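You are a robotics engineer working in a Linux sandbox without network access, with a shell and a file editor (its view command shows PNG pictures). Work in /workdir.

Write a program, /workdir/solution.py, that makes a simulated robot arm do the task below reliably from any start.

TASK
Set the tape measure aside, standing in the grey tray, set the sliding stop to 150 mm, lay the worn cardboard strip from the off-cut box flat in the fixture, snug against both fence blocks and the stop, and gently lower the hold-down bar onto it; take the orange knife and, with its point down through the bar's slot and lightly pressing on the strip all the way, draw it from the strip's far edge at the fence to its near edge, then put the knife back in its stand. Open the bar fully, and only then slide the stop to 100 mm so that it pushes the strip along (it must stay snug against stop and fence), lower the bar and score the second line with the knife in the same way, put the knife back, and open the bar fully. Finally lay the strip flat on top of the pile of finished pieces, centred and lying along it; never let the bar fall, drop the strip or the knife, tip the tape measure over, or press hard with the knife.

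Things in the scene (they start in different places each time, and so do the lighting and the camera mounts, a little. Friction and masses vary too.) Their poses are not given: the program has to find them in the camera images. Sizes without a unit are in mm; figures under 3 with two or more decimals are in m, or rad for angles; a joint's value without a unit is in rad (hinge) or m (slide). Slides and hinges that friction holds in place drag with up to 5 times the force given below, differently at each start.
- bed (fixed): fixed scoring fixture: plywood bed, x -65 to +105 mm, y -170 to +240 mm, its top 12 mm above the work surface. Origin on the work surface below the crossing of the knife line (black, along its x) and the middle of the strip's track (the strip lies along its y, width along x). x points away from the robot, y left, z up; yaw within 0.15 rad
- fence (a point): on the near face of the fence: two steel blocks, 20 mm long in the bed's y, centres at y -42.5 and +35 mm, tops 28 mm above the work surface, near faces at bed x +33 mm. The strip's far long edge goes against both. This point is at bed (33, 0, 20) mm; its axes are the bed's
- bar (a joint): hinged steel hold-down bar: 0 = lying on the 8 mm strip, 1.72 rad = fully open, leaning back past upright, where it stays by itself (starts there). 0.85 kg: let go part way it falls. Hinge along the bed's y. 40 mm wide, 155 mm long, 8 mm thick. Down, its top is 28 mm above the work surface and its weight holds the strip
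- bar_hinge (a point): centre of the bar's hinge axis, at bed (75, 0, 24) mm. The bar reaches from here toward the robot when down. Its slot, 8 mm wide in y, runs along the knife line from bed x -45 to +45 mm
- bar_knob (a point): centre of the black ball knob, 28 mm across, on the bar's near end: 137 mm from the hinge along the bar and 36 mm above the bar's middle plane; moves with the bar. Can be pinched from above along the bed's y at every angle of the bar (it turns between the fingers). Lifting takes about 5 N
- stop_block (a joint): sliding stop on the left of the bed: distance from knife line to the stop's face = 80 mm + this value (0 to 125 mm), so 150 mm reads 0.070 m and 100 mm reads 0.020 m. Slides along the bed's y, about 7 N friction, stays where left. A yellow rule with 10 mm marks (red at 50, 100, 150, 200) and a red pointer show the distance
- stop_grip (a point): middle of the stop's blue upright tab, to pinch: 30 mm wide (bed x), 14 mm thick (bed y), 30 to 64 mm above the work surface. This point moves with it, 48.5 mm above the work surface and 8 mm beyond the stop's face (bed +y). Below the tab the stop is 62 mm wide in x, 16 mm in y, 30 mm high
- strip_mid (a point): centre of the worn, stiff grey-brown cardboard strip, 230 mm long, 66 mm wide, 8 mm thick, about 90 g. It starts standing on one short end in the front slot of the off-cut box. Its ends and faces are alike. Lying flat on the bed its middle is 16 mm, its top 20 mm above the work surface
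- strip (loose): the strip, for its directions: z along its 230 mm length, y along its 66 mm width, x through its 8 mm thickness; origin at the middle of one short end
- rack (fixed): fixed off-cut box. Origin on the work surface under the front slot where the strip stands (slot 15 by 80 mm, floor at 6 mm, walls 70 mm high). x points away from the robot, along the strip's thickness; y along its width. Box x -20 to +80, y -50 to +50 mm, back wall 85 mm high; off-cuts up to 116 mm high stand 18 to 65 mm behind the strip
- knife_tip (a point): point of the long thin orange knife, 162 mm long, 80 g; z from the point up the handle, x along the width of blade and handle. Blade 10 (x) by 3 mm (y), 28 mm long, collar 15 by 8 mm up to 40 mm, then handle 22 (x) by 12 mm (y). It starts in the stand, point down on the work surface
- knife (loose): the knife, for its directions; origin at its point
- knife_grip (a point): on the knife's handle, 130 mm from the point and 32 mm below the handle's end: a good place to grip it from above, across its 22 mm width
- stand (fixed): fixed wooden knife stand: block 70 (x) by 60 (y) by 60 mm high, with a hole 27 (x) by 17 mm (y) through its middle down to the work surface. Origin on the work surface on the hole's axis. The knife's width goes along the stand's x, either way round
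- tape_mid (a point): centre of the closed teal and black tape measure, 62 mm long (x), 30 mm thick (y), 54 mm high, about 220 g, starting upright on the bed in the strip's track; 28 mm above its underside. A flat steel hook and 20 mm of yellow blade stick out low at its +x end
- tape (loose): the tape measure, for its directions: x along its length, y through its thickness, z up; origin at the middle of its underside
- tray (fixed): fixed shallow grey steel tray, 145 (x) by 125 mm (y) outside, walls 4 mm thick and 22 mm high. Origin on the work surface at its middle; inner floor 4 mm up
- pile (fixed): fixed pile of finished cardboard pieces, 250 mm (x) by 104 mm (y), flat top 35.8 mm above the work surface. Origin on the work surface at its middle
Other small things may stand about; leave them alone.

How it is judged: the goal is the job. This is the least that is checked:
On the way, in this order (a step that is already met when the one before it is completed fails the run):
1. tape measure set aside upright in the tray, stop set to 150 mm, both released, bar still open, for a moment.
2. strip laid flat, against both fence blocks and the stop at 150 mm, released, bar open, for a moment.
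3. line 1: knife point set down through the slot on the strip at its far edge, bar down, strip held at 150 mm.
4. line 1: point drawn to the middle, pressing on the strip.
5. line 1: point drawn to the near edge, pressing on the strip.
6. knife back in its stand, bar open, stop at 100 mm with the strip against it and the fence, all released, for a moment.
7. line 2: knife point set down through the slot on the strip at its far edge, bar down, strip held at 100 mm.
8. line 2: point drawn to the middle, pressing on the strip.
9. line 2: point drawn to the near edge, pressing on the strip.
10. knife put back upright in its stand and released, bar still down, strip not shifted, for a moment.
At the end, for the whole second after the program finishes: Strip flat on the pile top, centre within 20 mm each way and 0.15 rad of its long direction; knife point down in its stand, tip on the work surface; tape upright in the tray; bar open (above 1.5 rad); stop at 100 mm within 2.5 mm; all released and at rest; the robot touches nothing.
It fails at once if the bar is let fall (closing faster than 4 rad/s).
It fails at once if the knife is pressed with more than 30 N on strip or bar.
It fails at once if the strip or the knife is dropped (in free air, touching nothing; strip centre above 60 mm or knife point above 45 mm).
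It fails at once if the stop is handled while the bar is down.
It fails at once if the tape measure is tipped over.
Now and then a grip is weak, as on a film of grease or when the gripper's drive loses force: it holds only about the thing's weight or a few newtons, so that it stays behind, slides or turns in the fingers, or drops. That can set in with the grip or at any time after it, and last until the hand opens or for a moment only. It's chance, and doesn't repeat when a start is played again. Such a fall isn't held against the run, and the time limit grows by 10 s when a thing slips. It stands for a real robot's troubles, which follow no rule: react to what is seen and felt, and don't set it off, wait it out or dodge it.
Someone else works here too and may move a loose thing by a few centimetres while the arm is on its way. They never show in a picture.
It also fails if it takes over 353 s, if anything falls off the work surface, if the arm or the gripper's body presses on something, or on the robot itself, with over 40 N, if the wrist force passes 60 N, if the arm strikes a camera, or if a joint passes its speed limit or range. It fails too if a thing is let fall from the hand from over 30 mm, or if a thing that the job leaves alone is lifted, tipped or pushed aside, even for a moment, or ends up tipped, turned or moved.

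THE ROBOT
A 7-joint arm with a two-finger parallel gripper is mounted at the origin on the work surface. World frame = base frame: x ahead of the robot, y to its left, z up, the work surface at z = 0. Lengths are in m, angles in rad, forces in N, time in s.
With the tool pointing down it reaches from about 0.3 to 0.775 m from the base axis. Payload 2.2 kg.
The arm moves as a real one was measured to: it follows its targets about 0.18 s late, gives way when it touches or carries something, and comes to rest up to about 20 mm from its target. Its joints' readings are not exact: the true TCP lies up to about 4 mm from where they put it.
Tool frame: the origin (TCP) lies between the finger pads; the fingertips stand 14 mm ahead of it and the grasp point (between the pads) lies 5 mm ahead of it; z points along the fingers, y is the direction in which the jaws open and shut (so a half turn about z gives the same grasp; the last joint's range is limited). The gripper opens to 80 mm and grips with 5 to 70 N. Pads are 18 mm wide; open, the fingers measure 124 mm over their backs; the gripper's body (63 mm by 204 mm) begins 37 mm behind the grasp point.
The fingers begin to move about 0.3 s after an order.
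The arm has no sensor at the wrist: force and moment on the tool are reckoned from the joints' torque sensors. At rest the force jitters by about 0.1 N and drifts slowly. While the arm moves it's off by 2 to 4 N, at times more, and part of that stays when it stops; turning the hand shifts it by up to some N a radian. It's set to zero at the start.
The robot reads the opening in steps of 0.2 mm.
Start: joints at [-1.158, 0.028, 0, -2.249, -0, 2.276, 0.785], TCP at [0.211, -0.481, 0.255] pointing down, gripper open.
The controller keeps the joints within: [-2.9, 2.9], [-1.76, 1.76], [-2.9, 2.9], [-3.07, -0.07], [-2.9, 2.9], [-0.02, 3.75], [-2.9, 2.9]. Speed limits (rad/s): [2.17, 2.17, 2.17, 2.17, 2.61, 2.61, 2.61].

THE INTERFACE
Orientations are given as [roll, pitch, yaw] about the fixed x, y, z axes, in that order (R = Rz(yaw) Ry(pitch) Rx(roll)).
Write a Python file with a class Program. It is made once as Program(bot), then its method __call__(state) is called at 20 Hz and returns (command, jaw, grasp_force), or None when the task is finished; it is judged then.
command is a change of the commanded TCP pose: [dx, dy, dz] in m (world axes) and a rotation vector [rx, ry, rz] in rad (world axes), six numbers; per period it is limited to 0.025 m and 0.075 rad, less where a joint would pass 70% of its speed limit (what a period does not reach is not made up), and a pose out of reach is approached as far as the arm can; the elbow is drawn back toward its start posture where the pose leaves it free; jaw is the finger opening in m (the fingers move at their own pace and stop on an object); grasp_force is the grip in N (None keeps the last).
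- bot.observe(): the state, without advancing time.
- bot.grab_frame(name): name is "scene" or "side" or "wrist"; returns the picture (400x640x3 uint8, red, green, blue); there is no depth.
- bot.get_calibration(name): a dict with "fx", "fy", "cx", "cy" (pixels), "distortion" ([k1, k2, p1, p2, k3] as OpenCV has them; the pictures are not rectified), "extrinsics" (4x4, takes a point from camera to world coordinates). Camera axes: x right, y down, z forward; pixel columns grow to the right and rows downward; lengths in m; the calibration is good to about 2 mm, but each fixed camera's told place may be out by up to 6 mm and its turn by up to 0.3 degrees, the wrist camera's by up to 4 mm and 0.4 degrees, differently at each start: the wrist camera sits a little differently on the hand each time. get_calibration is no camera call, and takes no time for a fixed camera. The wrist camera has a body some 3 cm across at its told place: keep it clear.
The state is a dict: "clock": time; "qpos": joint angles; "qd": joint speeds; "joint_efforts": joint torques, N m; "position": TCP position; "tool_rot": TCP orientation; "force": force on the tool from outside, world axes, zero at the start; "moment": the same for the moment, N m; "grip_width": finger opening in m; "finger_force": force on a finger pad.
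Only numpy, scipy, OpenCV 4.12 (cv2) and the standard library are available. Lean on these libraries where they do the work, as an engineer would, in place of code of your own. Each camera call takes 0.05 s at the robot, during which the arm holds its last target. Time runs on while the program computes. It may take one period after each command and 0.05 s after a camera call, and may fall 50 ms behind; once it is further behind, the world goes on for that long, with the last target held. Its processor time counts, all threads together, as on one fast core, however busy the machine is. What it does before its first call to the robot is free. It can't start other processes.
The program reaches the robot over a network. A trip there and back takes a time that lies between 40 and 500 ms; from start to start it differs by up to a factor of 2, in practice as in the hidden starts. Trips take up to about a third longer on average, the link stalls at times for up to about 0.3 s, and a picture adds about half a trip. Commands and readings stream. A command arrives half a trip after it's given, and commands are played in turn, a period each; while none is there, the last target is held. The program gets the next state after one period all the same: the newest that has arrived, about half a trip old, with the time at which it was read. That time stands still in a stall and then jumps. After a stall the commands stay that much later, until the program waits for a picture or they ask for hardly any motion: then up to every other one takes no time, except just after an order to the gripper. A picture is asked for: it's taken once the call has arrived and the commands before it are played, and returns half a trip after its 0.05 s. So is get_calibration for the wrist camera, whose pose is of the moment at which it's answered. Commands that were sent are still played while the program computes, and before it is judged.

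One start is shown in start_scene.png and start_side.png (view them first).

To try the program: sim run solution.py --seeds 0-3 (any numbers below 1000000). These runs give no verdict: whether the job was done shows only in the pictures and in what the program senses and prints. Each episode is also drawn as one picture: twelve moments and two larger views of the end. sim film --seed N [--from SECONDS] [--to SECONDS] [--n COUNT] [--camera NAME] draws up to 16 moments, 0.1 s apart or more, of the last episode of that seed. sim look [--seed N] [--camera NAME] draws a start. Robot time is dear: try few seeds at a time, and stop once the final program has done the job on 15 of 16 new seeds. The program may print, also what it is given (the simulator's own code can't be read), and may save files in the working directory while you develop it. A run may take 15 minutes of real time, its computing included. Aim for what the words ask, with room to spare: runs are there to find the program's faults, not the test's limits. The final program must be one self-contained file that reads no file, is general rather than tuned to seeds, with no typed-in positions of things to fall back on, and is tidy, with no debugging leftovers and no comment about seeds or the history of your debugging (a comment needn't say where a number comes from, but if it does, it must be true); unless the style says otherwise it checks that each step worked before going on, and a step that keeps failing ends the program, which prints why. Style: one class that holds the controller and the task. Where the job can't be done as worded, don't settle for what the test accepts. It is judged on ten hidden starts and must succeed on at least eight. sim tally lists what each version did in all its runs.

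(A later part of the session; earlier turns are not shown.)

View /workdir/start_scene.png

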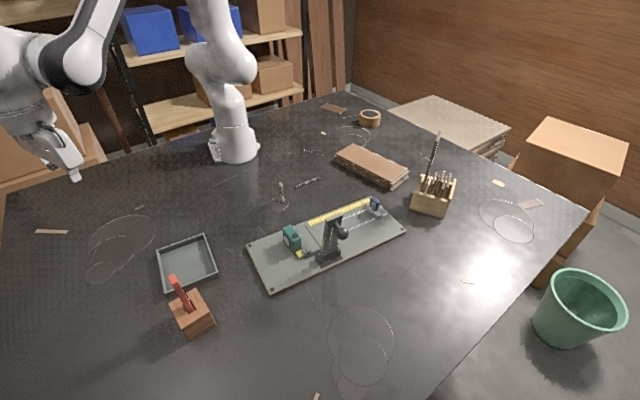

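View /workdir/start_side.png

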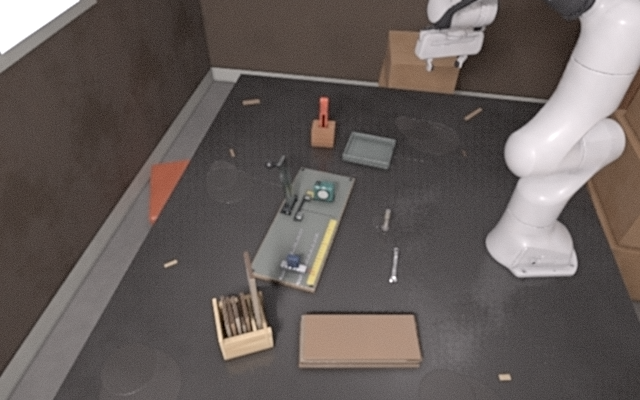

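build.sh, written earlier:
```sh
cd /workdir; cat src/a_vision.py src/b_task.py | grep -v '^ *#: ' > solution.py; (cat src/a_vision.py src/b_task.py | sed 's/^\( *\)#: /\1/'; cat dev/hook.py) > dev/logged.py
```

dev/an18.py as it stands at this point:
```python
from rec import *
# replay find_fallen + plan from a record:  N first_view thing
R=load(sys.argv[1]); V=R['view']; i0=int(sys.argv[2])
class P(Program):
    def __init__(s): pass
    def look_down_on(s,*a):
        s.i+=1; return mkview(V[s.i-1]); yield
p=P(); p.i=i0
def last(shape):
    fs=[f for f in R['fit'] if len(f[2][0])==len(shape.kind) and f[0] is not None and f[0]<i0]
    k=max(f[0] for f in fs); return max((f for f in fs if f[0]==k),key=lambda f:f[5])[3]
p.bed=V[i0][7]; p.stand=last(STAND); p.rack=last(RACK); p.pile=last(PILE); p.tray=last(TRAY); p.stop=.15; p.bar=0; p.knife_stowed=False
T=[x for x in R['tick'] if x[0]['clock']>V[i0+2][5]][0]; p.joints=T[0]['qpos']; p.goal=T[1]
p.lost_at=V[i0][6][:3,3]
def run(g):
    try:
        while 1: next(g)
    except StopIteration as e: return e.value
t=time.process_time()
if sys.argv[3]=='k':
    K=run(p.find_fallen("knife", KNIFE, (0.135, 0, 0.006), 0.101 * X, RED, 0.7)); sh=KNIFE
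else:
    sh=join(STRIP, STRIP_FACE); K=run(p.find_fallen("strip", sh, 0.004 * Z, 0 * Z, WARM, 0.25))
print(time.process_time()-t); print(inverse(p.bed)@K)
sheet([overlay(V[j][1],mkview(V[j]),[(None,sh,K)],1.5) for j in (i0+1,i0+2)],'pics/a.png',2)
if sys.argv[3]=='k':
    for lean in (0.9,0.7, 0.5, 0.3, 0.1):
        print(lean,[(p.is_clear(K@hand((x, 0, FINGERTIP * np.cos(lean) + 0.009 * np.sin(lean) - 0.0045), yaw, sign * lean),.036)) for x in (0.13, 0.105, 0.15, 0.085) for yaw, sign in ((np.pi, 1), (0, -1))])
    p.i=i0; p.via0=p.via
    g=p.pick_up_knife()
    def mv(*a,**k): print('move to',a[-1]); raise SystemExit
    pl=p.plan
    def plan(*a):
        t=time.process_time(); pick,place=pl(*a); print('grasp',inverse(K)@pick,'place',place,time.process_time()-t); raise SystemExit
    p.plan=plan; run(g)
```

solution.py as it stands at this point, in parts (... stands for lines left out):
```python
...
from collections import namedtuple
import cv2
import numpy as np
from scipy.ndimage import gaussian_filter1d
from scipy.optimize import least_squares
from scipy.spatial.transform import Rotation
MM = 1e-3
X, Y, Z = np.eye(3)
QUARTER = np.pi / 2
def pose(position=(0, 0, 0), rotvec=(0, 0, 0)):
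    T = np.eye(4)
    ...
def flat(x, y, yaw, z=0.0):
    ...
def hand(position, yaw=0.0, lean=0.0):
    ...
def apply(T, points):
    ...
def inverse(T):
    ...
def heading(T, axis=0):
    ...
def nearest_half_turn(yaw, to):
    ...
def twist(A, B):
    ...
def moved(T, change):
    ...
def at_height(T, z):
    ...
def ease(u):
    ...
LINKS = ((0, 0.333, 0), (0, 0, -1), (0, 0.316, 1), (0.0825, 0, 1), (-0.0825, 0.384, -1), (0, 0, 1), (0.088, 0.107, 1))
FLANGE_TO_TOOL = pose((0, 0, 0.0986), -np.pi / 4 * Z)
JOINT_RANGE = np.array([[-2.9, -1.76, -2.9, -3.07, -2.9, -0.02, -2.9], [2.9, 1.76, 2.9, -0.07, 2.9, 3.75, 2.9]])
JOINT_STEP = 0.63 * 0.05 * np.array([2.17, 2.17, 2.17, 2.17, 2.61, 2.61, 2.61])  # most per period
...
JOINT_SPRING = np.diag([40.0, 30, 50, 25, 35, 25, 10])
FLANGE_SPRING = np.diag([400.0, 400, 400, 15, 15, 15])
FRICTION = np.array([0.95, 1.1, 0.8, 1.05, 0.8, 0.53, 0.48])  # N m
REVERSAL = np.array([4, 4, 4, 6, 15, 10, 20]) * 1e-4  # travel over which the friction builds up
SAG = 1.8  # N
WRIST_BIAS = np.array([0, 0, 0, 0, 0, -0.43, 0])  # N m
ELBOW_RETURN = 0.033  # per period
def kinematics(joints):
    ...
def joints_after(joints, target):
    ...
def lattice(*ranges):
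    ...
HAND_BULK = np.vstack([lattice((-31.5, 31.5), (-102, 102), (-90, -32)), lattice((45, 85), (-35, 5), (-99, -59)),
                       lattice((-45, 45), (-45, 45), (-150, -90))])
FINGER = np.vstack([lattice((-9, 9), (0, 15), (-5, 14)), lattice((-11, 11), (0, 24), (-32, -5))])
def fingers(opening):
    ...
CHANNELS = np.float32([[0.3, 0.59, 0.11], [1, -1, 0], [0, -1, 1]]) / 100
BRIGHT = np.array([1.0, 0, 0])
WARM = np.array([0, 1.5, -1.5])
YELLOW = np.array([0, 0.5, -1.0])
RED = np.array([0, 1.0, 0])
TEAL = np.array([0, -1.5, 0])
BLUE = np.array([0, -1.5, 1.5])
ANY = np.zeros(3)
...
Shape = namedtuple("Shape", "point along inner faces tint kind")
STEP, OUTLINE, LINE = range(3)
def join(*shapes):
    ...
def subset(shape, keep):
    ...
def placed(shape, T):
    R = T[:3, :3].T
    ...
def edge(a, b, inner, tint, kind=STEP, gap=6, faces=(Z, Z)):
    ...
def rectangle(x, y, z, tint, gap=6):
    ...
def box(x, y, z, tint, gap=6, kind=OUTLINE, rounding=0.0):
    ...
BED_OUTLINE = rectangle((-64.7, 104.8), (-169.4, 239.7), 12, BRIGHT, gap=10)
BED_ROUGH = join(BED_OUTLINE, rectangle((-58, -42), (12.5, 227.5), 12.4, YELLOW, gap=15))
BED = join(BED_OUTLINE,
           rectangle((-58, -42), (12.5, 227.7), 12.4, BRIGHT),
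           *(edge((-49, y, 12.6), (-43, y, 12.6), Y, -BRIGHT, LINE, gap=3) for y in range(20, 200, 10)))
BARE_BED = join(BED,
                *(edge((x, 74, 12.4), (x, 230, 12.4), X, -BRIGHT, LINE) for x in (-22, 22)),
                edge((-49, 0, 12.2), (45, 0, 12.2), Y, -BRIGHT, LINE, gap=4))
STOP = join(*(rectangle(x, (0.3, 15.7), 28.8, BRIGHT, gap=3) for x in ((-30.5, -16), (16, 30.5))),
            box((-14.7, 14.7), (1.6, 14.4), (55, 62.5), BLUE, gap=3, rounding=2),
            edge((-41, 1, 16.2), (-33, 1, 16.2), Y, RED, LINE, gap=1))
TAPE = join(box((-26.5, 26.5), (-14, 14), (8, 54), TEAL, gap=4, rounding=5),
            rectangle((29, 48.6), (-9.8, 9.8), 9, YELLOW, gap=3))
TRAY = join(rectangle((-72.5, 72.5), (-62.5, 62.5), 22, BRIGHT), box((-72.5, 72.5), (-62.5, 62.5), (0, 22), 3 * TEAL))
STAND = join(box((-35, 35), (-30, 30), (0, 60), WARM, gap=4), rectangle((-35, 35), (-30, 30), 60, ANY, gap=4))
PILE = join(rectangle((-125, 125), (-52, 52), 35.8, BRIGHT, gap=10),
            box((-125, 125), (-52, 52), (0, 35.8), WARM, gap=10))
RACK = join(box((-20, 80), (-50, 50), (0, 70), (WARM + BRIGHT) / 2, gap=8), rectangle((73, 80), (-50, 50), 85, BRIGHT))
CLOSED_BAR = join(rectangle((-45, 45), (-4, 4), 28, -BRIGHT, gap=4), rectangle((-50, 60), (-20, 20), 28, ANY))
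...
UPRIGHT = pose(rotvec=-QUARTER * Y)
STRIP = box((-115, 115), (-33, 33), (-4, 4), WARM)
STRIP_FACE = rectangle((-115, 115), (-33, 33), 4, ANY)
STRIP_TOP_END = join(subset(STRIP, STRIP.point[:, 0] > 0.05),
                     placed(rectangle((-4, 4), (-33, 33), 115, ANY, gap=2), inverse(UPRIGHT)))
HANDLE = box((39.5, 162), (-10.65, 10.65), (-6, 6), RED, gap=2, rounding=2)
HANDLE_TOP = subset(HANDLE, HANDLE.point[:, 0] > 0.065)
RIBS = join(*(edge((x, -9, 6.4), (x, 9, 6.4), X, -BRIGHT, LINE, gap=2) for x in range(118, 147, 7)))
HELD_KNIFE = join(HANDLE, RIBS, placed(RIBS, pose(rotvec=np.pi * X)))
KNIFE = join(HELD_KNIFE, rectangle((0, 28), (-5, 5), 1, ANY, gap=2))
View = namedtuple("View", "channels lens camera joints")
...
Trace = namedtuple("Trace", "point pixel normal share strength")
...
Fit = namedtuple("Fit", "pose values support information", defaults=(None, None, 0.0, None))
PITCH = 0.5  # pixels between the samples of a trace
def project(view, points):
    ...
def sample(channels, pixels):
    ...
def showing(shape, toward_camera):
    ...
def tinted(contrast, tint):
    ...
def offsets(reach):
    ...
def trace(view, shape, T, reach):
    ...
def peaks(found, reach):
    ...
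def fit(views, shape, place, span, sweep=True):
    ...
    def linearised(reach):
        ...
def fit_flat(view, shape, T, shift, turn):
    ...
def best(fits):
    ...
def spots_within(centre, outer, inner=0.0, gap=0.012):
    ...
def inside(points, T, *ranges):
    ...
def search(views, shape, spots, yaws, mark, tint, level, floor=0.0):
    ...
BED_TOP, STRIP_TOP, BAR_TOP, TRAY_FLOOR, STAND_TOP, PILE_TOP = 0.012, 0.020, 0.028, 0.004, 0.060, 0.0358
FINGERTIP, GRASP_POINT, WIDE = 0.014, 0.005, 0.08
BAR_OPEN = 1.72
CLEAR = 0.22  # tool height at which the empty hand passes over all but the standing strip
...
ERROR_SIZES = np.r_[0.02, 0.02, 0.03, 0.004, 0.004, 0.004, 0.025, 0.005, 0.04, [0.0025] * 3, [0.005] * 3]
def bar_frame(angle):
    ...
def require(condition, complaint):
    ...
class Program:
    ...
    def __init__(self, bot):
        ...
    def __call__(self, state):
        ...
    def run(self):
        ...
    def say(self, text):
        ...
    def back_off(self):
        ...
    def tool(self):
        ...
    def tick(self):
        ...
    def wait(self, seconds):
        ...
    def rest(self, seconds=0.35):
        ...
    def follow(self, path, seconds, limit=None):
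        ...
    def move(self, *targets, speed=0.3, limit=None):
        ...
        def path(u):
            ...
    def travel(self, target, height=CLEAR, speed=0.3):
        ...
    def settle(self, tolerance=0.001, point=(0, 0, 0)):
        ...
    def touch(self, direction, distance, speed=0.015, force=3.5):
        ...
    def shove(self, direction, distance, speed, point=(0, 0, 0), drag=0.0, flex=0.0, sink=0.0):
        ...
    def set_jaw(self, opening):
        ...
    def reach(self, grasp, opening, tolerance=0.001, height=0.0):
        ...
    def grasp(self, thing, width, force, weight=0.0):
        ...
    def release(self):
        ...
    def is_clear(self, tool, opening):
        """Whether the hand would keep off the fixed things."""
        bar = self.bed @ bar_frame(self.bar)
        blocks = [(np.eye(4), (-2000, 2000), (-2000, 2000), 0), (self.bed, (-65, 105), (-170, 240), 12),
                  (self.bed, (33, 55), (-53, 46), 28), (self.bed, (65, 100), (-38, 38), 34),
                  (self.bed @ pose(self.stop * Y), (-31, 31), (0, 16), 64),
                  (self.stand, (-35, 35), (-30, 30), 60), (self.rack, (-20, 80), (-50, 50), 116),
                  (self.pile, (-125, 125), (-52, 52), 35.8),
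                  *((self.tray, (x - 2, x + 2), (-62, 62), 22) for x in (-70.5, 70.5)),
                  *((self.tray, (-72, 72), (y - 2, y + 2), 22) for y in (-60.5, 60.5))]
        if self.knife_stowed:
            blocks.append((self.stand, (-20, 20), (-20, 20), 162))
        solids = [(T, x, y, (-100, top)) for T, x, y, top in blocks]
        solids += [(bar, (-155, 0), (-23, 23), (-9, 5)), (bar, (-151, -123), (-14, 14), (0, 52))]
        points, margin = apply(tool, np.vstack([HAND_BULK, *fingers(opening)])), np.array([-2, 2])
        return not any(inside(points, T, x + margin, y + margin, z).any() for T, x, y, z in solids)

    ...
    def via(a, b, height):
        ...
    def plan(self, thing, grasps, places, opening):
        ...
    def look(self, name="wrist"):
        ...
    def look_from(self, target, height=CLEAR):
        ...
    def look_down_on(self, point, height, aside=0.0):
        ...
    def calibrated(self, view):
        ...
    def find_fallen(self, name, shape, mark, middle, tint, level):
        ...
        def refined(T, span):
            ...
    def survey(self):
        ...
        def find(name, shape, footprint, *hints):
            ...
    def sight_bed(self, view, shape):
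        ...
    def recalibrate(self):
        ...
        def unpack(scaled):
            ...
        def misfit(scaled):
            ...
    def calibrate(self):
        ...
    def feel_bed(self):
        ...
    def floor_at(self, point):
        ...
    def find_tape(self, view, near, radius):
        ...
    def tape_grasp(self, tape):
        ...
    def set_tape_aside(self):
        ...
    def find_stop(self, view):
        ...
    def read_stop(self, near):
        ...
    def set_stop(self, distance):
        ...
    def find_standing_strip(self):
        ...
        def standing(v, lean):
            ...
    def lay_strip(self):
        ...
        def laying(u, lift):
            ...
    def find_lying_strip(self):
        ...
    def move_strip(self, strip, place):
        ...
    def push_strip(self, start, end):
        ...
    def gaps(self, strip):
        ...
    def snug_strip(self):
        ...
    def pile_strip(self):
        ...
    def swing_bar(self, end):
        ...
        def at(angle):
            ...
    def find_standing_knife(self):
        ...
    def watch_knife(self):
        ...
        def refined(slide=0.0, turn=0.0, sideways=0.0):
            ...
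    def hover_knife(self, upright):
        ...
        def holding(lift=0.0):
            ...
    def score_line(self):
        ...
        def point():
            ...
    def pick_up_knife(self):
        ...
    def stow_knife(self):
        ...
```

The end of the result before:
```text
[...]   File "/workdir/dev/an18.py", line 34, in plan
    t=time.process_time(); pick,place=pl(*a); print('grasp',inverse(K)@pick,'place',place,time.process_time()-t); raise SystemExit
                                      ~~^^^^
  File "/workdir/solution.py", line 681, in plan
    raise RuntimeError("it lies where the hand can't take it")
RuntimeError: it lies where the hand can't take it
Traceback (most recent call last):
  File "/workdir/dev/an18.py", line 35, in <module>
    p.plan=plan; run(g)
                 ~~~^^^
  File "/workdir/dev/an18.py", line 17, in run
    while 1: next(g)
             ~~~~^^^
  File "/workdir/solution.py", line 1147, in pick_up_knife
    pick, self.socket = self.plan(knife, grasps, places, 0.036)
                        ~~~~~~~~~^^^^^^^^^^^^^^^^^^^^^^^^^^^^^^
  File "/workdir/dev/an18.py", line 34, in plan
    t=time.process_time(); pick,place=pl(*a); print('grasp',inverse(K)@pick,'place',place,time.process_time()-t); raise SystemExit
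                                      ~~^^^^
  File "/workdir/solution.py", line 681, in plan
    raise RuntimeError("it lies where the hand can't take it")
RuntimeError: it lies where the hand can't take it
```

```bash
cd /workdir && python3 - <<'E'
p='src/b_task.py'; s=open(p).read()
s=s.replace('''0.101 * X, RED, 0.7)
''','''0.101 * X, RED, 0.7)
        knife = knife @ pose(rotvec=-np.arctan2(knife[2, 1], knife[2, 2]) * X)  # the fingers will level its width
''')
s=s.replace('''            blocks.append((self.stand, (-20, 20), (-20, 20), 162))
''','''            blocks.append((self.stand, (-20, 20), (-20, 20), 162))
        else:  # the strip is under the bar while the knife is out
            blocks.append((self.bed @ pose(self.stop * Y), (-33, 33), (-230, 0), 20))
''')
s=s.replace("np.sin(lean) - 0.0045)","np.sin(lean) - 0.004)")
open(p,'w').write(s)
E
sh dev/build.sh; sed -i 's/; sh=KNIFE/; sh=KNIFE; K=K@pose(rotvec=-np.arctan2(K[2,1],K[2,2])*X)/; s/0.0045/0.004/' dev/an18.py; python3 dev/an18.py 15 17 k
```

View /workdir/pics/a.png

```text
2.28317835
[[ 0.023 -1.     0.     0.048]
 [ 1.     0.023  0.011 -0.218]
 [-0.011 -0.     1.     0.018]
 [ 0.     0.     0.     1.   ]]
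0.9 [False, False, True, False, False, False, True, False]
0.7 [False, False, True, False, False, False, True, False]
0.5 [True, True, True, True, False, False, True, True]
0.3 [False, False, True, True, False, False, True, True]
0.1 [False, False, True, True, False, False, True, True]
grasp [[-0.955  0.    -0.296  0.105]
 [ 0.     1.     0.     0.   ]
 [ 0.296  0.    -0.955  0.012]
 [ 0.     0.     0.     1.   ]] place [[ 0.     0.938 -0.347  0.547]
 [-0.     0.347  0.938 -0.354]
 [ 1.     0.     0.     0.   ]
 [ 0.     0.     0.     1.   ]] 0.5738410979999999
```

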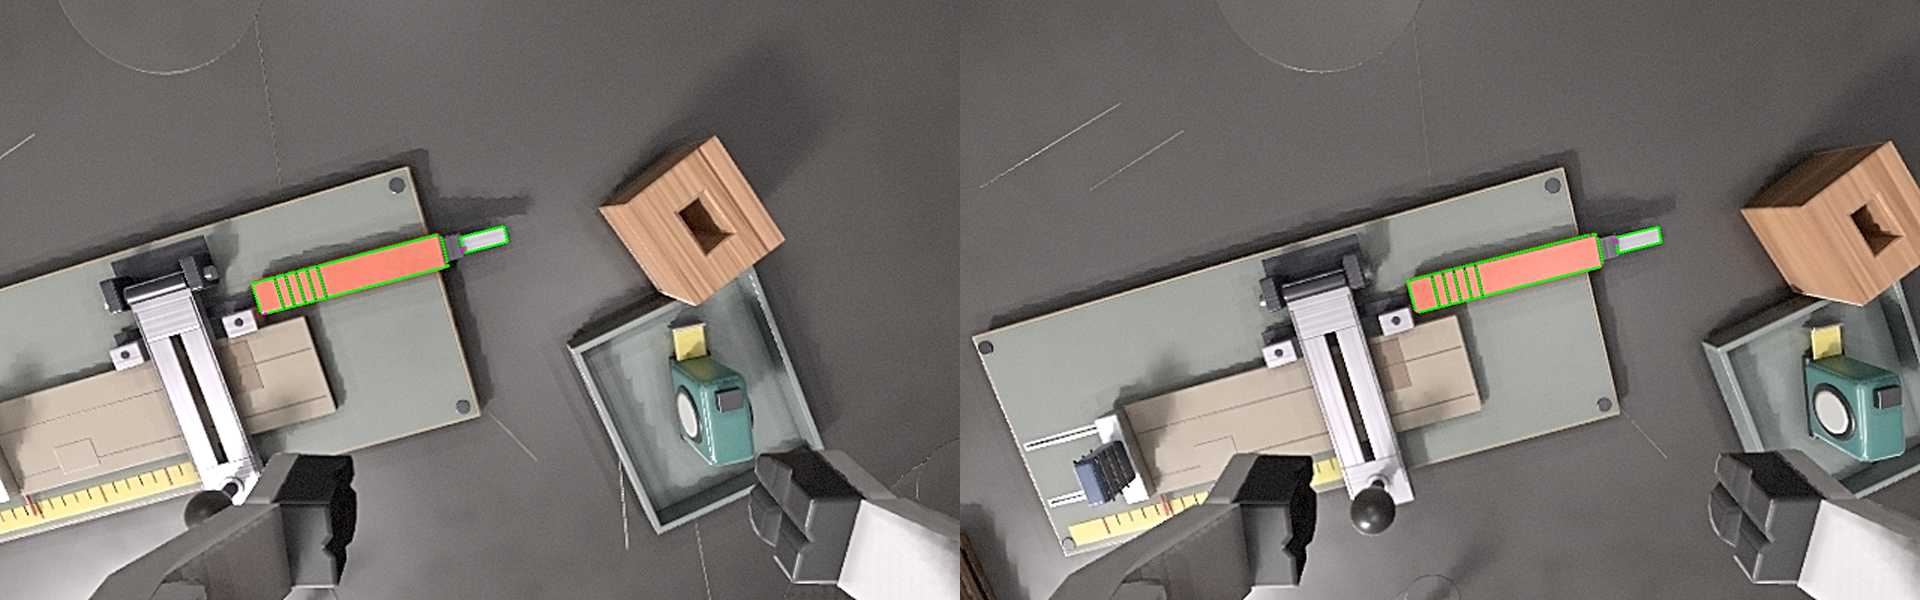

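```bash
cd /workdir && cat >> dev/an18.py <<'E'
E
python3 - <<'E'
import sys; sys.argv=['x','15','17','s0']; sys.path.insert(0,'dev')
src=open('dev/an18.py').read().split("t=time.process_time()\nif")[0]
exec(src)
K=run(p.find_fallen("knife", KNIFE, (0.135, 0, 0.006), 0.101 * X, RED, 0.7)); K=K@pose(rotvec=-np.arctan2(K[2,1],K[2,2])*X)
print(p.joints)
for lean in (.7,.5,.3):
  for yaw,sign in ((np.pi,1),(0,-1)):
    g=hand((.105, 0, FINGERTIP * np.cos(lean) + 0.009 * np.sin(lean) - 0.004), yaw, sign * lean); pick=K@g
    for py in (QUARTER,-QUARTER):
        put=p.stand@flat(0,0,py)@UPRIGHT@g; j=p.joints
        print(lean,round(yaw,1),round(py,1),p.is_clear(pick,.036),p.is_clear(put,.036),'toolz',put[:3,2])
        for c in (*p.via(p.goal,pick,CLEAR),pick,*p.via(pick,put,CLEAR),put):
            j=joints_after(j,c); print('    ',j)
            if j is None: break
E
```

```text
[-0.238  0.099  0.037 -2.16  -0.056  2.408  0.962]
0.7 3.1 1.6 True True toolz [-0.266  0.717 -0.644]
     [-0.216  0.173  0.015 -2.203 -0.032  2.525  0.916]
     None
0.7 3.1 -1.6 True True toolz [ 0.266 -0.717 -0.644]
     [-0.216  0.173  0.015 -2.203 -0.032  2.525  0.916]
     None
0.7 0 1.6 False True toolz [-0.266  0.717 -0.644]
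     [-0.216  0.173  0.015 -2.203 -0.032  2.525  0.916]
     [-0.1    0.31   0.021 -2.017 -0.885  2.127 -0.244]
     [-0.081  0.7   -0.03  -1.927 -1.066  2.327  0.045]
     [-0.103  0.31   0.025 -2.017 -0.886  2.127 -0.243]
     None
0.7 0 -1.6 False True toolz [ 0.266 -0.717 -0.644]
     [-0.216  0.173  0.015 -2.203 -0.032  2.525  0.916]
     [-0.1    0.31   0.021 -2.017 -0.885  2.127 -0.244]
     [-0.081  0.7   -0.03  -1.927 -1.066  2.327  0.045]
     [-0.103  0.31   0.025 -2.017 -0.886  2.127 -0.243]
     None
0.5 3.1 1.6 True True toolz [-0.305  0.823 -0.479]
     [-0.216  0.173  0.015 -2.203 -0.032  2.525  0.916]
     [-0.008  0.282 -0.133 -2.037 -0.627  2.256  2.697]
     None
0.5 3.1 -1.6 True True toolz [ 0.305 -0.823 -0.479]
     [-0.216  0.173  0.015 -2.203 -0.032  2.525  0.916]
     [-0.008  0.282 -0.133 -2.037 -0.627  2.256  2.697]
     None
0.5 0 1.6 True True toolz [-0.305  0.823 -0.479]
     [-0.216  0.173  0.015 -2.203 -0.032  2.525  0.916]
     [-0.171  0.281  0.04  -2.032 -0.68   2.231 -0.413]
     [-0.133  0.667 -0.039 -1.967 -0.88   2.494 -0.14 ]
     [-0.165  0.281  0.034 -2.032 -0.679  2.232 -0.414]
     None
0.5 0 -1.6 True True toolz [ 0.305 -0.823 -0.479]
     [-0.216  0.173  0.015 -2.203 -0.032  2.525  0.916]
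     [-0.171  0.281  0.04  -2.032 -0.68   2.231 -0.413]
     [-0.133  0.667 -0.039 -1.967 -0.88   2.494 -0.14 ]
     [-0.165  0.281  0.034 -2.032 -0.679  2.232 -0.414]
     None
0.3 3.1 1.6 True True toolz [-0.332  0.896 -0.296]
     [-0.216  0.173  0.015 -2.203 -0.032  2.525  0.916]
     [-0.067  0.268 -0.12  -2.041 -0.379  2.311  2.487]
     [-0.125  0.651 -0.092 -2.007 -0.542  2.638  2.695]
     [-0.188  0.267  0.007 -2.038 -0.421  2.299  2.515]
     None
0.3 3.1 -1.6 True True toolz [ 0.332 -0.896 -0.296]
     [-0.216  0.173  0.015 -2.203 -0.032  2.525  0.916]
     [-0.067  0.268 -0.12  -2.041 -0.379  2.311  2.487]
     [-0.125  0.651 -0.092 -2.007 -0.542  2.638  2.695]
     [-0.188  0.267  0.007 -2.038 -0.421  2.299  2.515]
     [-0.544  0.317  0.142 -1.952 -0.057  2.265  0.27 ]
     [-0.301  0.331 -0.128 -2.159 -2.035  2.297  0.203]
     [-0.371  0.592 -0.034 -2.083 -2.144  2.177  0.391]
0.3 0 1.6 True True toolz [-0.332  0.896 -0.296]
     [-0.216  0.173  0.015 -2.203 -0.032  2.525  0.916]
     [-0.243  0.267  0.065 -2.037 -0.44   2.294 -0.614]
     [-0.182  0.65  -0.035 -2.001 -0.601  2.62  -0.409]
     [-0.216  0.267  0.037 -2.038 -0.431  2.297 -0.62 ]
     None
0.3 0 -1.6 True True toolz [ 0.332 -0.896 -0.296]
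     [-0.216  0.173  0.015 -2.203 -0.032  2.525  0.916]
     [-0.243  0.267  0.065 -2.037 -0.44   2.294 -0.614]
     [-0.182  0.65  -0.035 -2.001 -0.601  2.62  -0.409]
     [-0.216  0.267  0.037 -2.038 -0.431  2.297 -0.62 ]
     None
```

```bash
cd /workdir && python3 - <<'E'
p='src/b_task.py'; s=open(p).read()
s=s.replace('''        else:  # the strip is under the bar while the knife is out
            blocks.append((self.bed @ pose(self.stop * Y), (-33, 33), (-230, 0), 20))
''','''        else:  # strip and tape measure are in their places while the knife is out
            blocks += [(self.bed @ pose(self.stop * Y), (-33, 33), (-230, 0), 20), (self.tray, (-35, 35), (-35, 35), 60)]
''')
open(p,'w').write(s)
E
sh dev/build.sh
mk(){ (cat dev/logged.py; echo "INJECT=$2; STOP_AT='$3'"; cat dev/inject.py) > dev/$1.py; }
mk injB "[(['score_line','hover_knife'],1.0),(['pile_strip','move_strip','move'],2.0)]" none
sim run dev/injB.py --seeds 6
```

```text
seed 6: stopped at 357.00 s: the program stopped with an error, or used up its computing time (357.0 s, 5.6 s of it while the program computed)
  peaks (forces smoothed over 0.04 s; joint_speed as a share of its limit): {'wrist_N': 19.8, 'joint_speed': 0.71}
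  printed:
    Traceback (most recent call last):
      File "/workdir/dev/injB.py", line 1230, in __call__
        c=super().__call__(st)
      File "/workdir/dev/injB.py", line 1216, in __call__
        c=super().__call__(st); w=s.stack()
      File "/workdir/dev/injB.py", line 432, in __call__
        return next(self.job, None)
      File "/workdir/dev/injB.py", line 445, in run
        yield from step(*arguments)
      File "/workdir/dev/injB.py", line 1023, in pile_strip
        strip, _ = yield from self.find_lying_strip()
                   ^^^^^^^^^^^^^^^^^^^^^^^^^^^^^^^^^^
      File "/workdir/dev/injB.py", line 961, in find_lying_strip
        return (yield from self.find_fallen("strip", join(STRIP, STRIP_FACE), 0.004 * Z, 0 * Z, WARM, 0.25)), False
                ^^^^^^^^^^^^^^^^^^^^^^^^^^^^^^^^^^^^^^^^^^^^^^^^^^^^^^^^^^^^^^^^^^^^^^^^^^^^^^^^^^^^^^^^^^^
      File "/workdir/dev/injB.py", line 736, in find_fallen
        found = best(refined(pose(rise * ray) @ about @ pose(rotvec=pitch * Y), (0.008, 0.005, 0.008, 0.1, 0.08, 0.04))
      File "/workdir/dev/injB.py", line 343, in best
        return max(fits, key=lambda f: f.support, default=Fit())
      File "/workdir/dev/injB.py", line 736, in <genexpr>
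        found = best(refined(pose(rise * ray) @ about @ pose(rotvec=pitch * Y), (0.008, 0.005, 0.008, 0.1, 0.08, 0.04))
                     ~~~~~~~^^^^^^^^^^^^^^^^^^^^^^^^^^^^^^^^^^^^^^^^^^^^^^^^^^^^^^^^^^^^^^^^^^^^^^^^^^^^^^^^^^^^^^^^^^^
      File "/workdir/dev/injB.py", line 734, in refined
        return fit(views[1:], shape, lambda v: T @ pose(v[:3], v[3:]) @ inverse(pose(middle)), span)
      File "/workdir/dev/injB.py", line 1190, in fit
        for view in views: _put('fit',_ids.get(id(view.channels)),view.camera,tuple(shape),f.pose,f.values,f.support,sys._getframe(1).f_code.co_name+'<'+sys._getframe(2).f_code.co_name)
                           ~~~~^^^^^^^^^^^^^^^^^^^^^^^^^^^^^^^^^^^^^^^^^^^^^^^^^^^^^^^^^^^^^^^^^^^^^^^^^^^^^^^^^^^^^^^^^^^^^^^^^^^^^^^^^^^^^^^^^^^^^^^^^^^^^^^^^^^^^^^^^^^^^^^^^^^^^^^^^^
      File "/workdir/dev/injB.py", line 1187, in _put
        def _put(*x): pickle.dump(x,_rec);
                      ~~~~~~~~~~~^^^^^^^^
    OSError: [Errno 27] File too large
    LOG /workdir/data/r16.pkl
    WEAK 24.5 21.1 30.0 ['set_tape_aside', 'travel']
     25 s  Trouble in set_tape_aside: the tape measure slipped from the fingers.
    firm 25.3 0.0 23.6 ['back_off', 'rest']
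     43 s  Tape measure stands in the tray, 1 mm from its middle.
     62 s  Stop at 150.8 mm, moved with 12 N.
     95 s  Strip lies -0.3 mm from the fence, 0.9 mm from the stop.
    107 s  Bar is down.
    WEAK 117.9 11.0 22.0 ['score_line', 'hover_knife']
    firm 118.0 60.0 21.6 ['score_line', 'hover_knife']
    INJECT (['score_line', 'hover_knife'], 1.0) 118.2
    WEAK 118.6 0.0 22.7 ['score_line', 'hover_knife']
    119 s  Trouble in score_line: the knife slipped from the fingers.
    firm 119.2 0.0 13.4 ['back_off', 'rest']
    144 s  in hand [-4.521 -0.23  -6.004] 0.88
    147 s  in hand [ 0.152 -0.063 -0.431] 0.89
    150 s  Trouble in score_line: the knife is stuck on its way into the stand.
    154 s  in hand [-0.172  0.076  0.482] 0.88
    157 s  in hand [ 0.122 -0.064 -0.338] 0.89
    161 s  Trouble in score_line: the knife is stuck on its way into the stand.
    164 s  in hand [-0.122  0.076  0.351] 0.89
    168 s  in hand [ 0.19  -0.111 -0.541] 0.89
    176 s  Knife is back in its stand.
    187 s  in hand [-6.259  1.437 -2.019] 0.97
    190 s  in hand [-0.068  0.156 -0.008] 0.97
    192 s  in hand [ 0.03  -0.15  -0.005] 0.98
    198 s  in hand [ 0.097  0.259 -0.032] 0.99
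    198 s  Scored from 32.7 to -32.9 mm with 5 to 9 N.
    198 s  [32.731 -0.877 22.046] [-32.876  -0.9    21.84 ]
    202 s  in hand [ 0.376 -0.007  0.58 ] 0.95
    205 s  in hand [-0.3   -0.076  0.005] 0.97
    212 s  Knife is back in its stand.
    227 s  Bar is open.
    242 s  Stop at 100.2 mm, moved with 12 N.
    247 s  Strip lies -0.5 mm from the fence, 0.2 mm from the stop.
    259 s  Trouble in swing_bar: the bar hasn't gone all the way.
    278 s  in hand [2.833 1.124 1.039] 0.87
    281 s  in hand [-0.071  0.316 -0.001] 0.87
    283 s  in hand [ 0.244 -0.397 -0.001] 0.87
    289 s  in hand [ 0.021  0.49  -0.014] 0.88
    289 s  Scored from 32.7 to -32.6 mm with 4 to 9 N.
    289 s  [32.719 -1.726 18.408] [-32.584  -1.151  18.207]
    293 s  in hand [ 0.17  -0.08   0.722] 0.86
    297 s  in hand [-0.232 -0.151  0.01 ] 0.87
    298 s  Trouble in stow_knife: something is in the way.
    302 s  in hand [ 0.227 -0.113 -0.011] 0.87
    305 s  in hand [-0.203  0.091  0.01 ] 0.87
    312 s  Knife is back in its stand.
    327 s  Bar is open.
    334 s  gaps (array([-0., -0.]), np.float64(0.0003757179383575837))
    INJECT (['pile_strip', 'move_strip', 'move'], 2.0) 342.0
    WEAK 342.4 10.9 65.6 ['pile_strip', 'move_strip']
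    343 s  Trouble in pile_strip: the strip slipped from the fingers.
    firm 343.0 0.0 58.8 ['back_off', 'rest']
seed 6 drawn, picture: /workdir/pics/film_35_6.png
1 run
```

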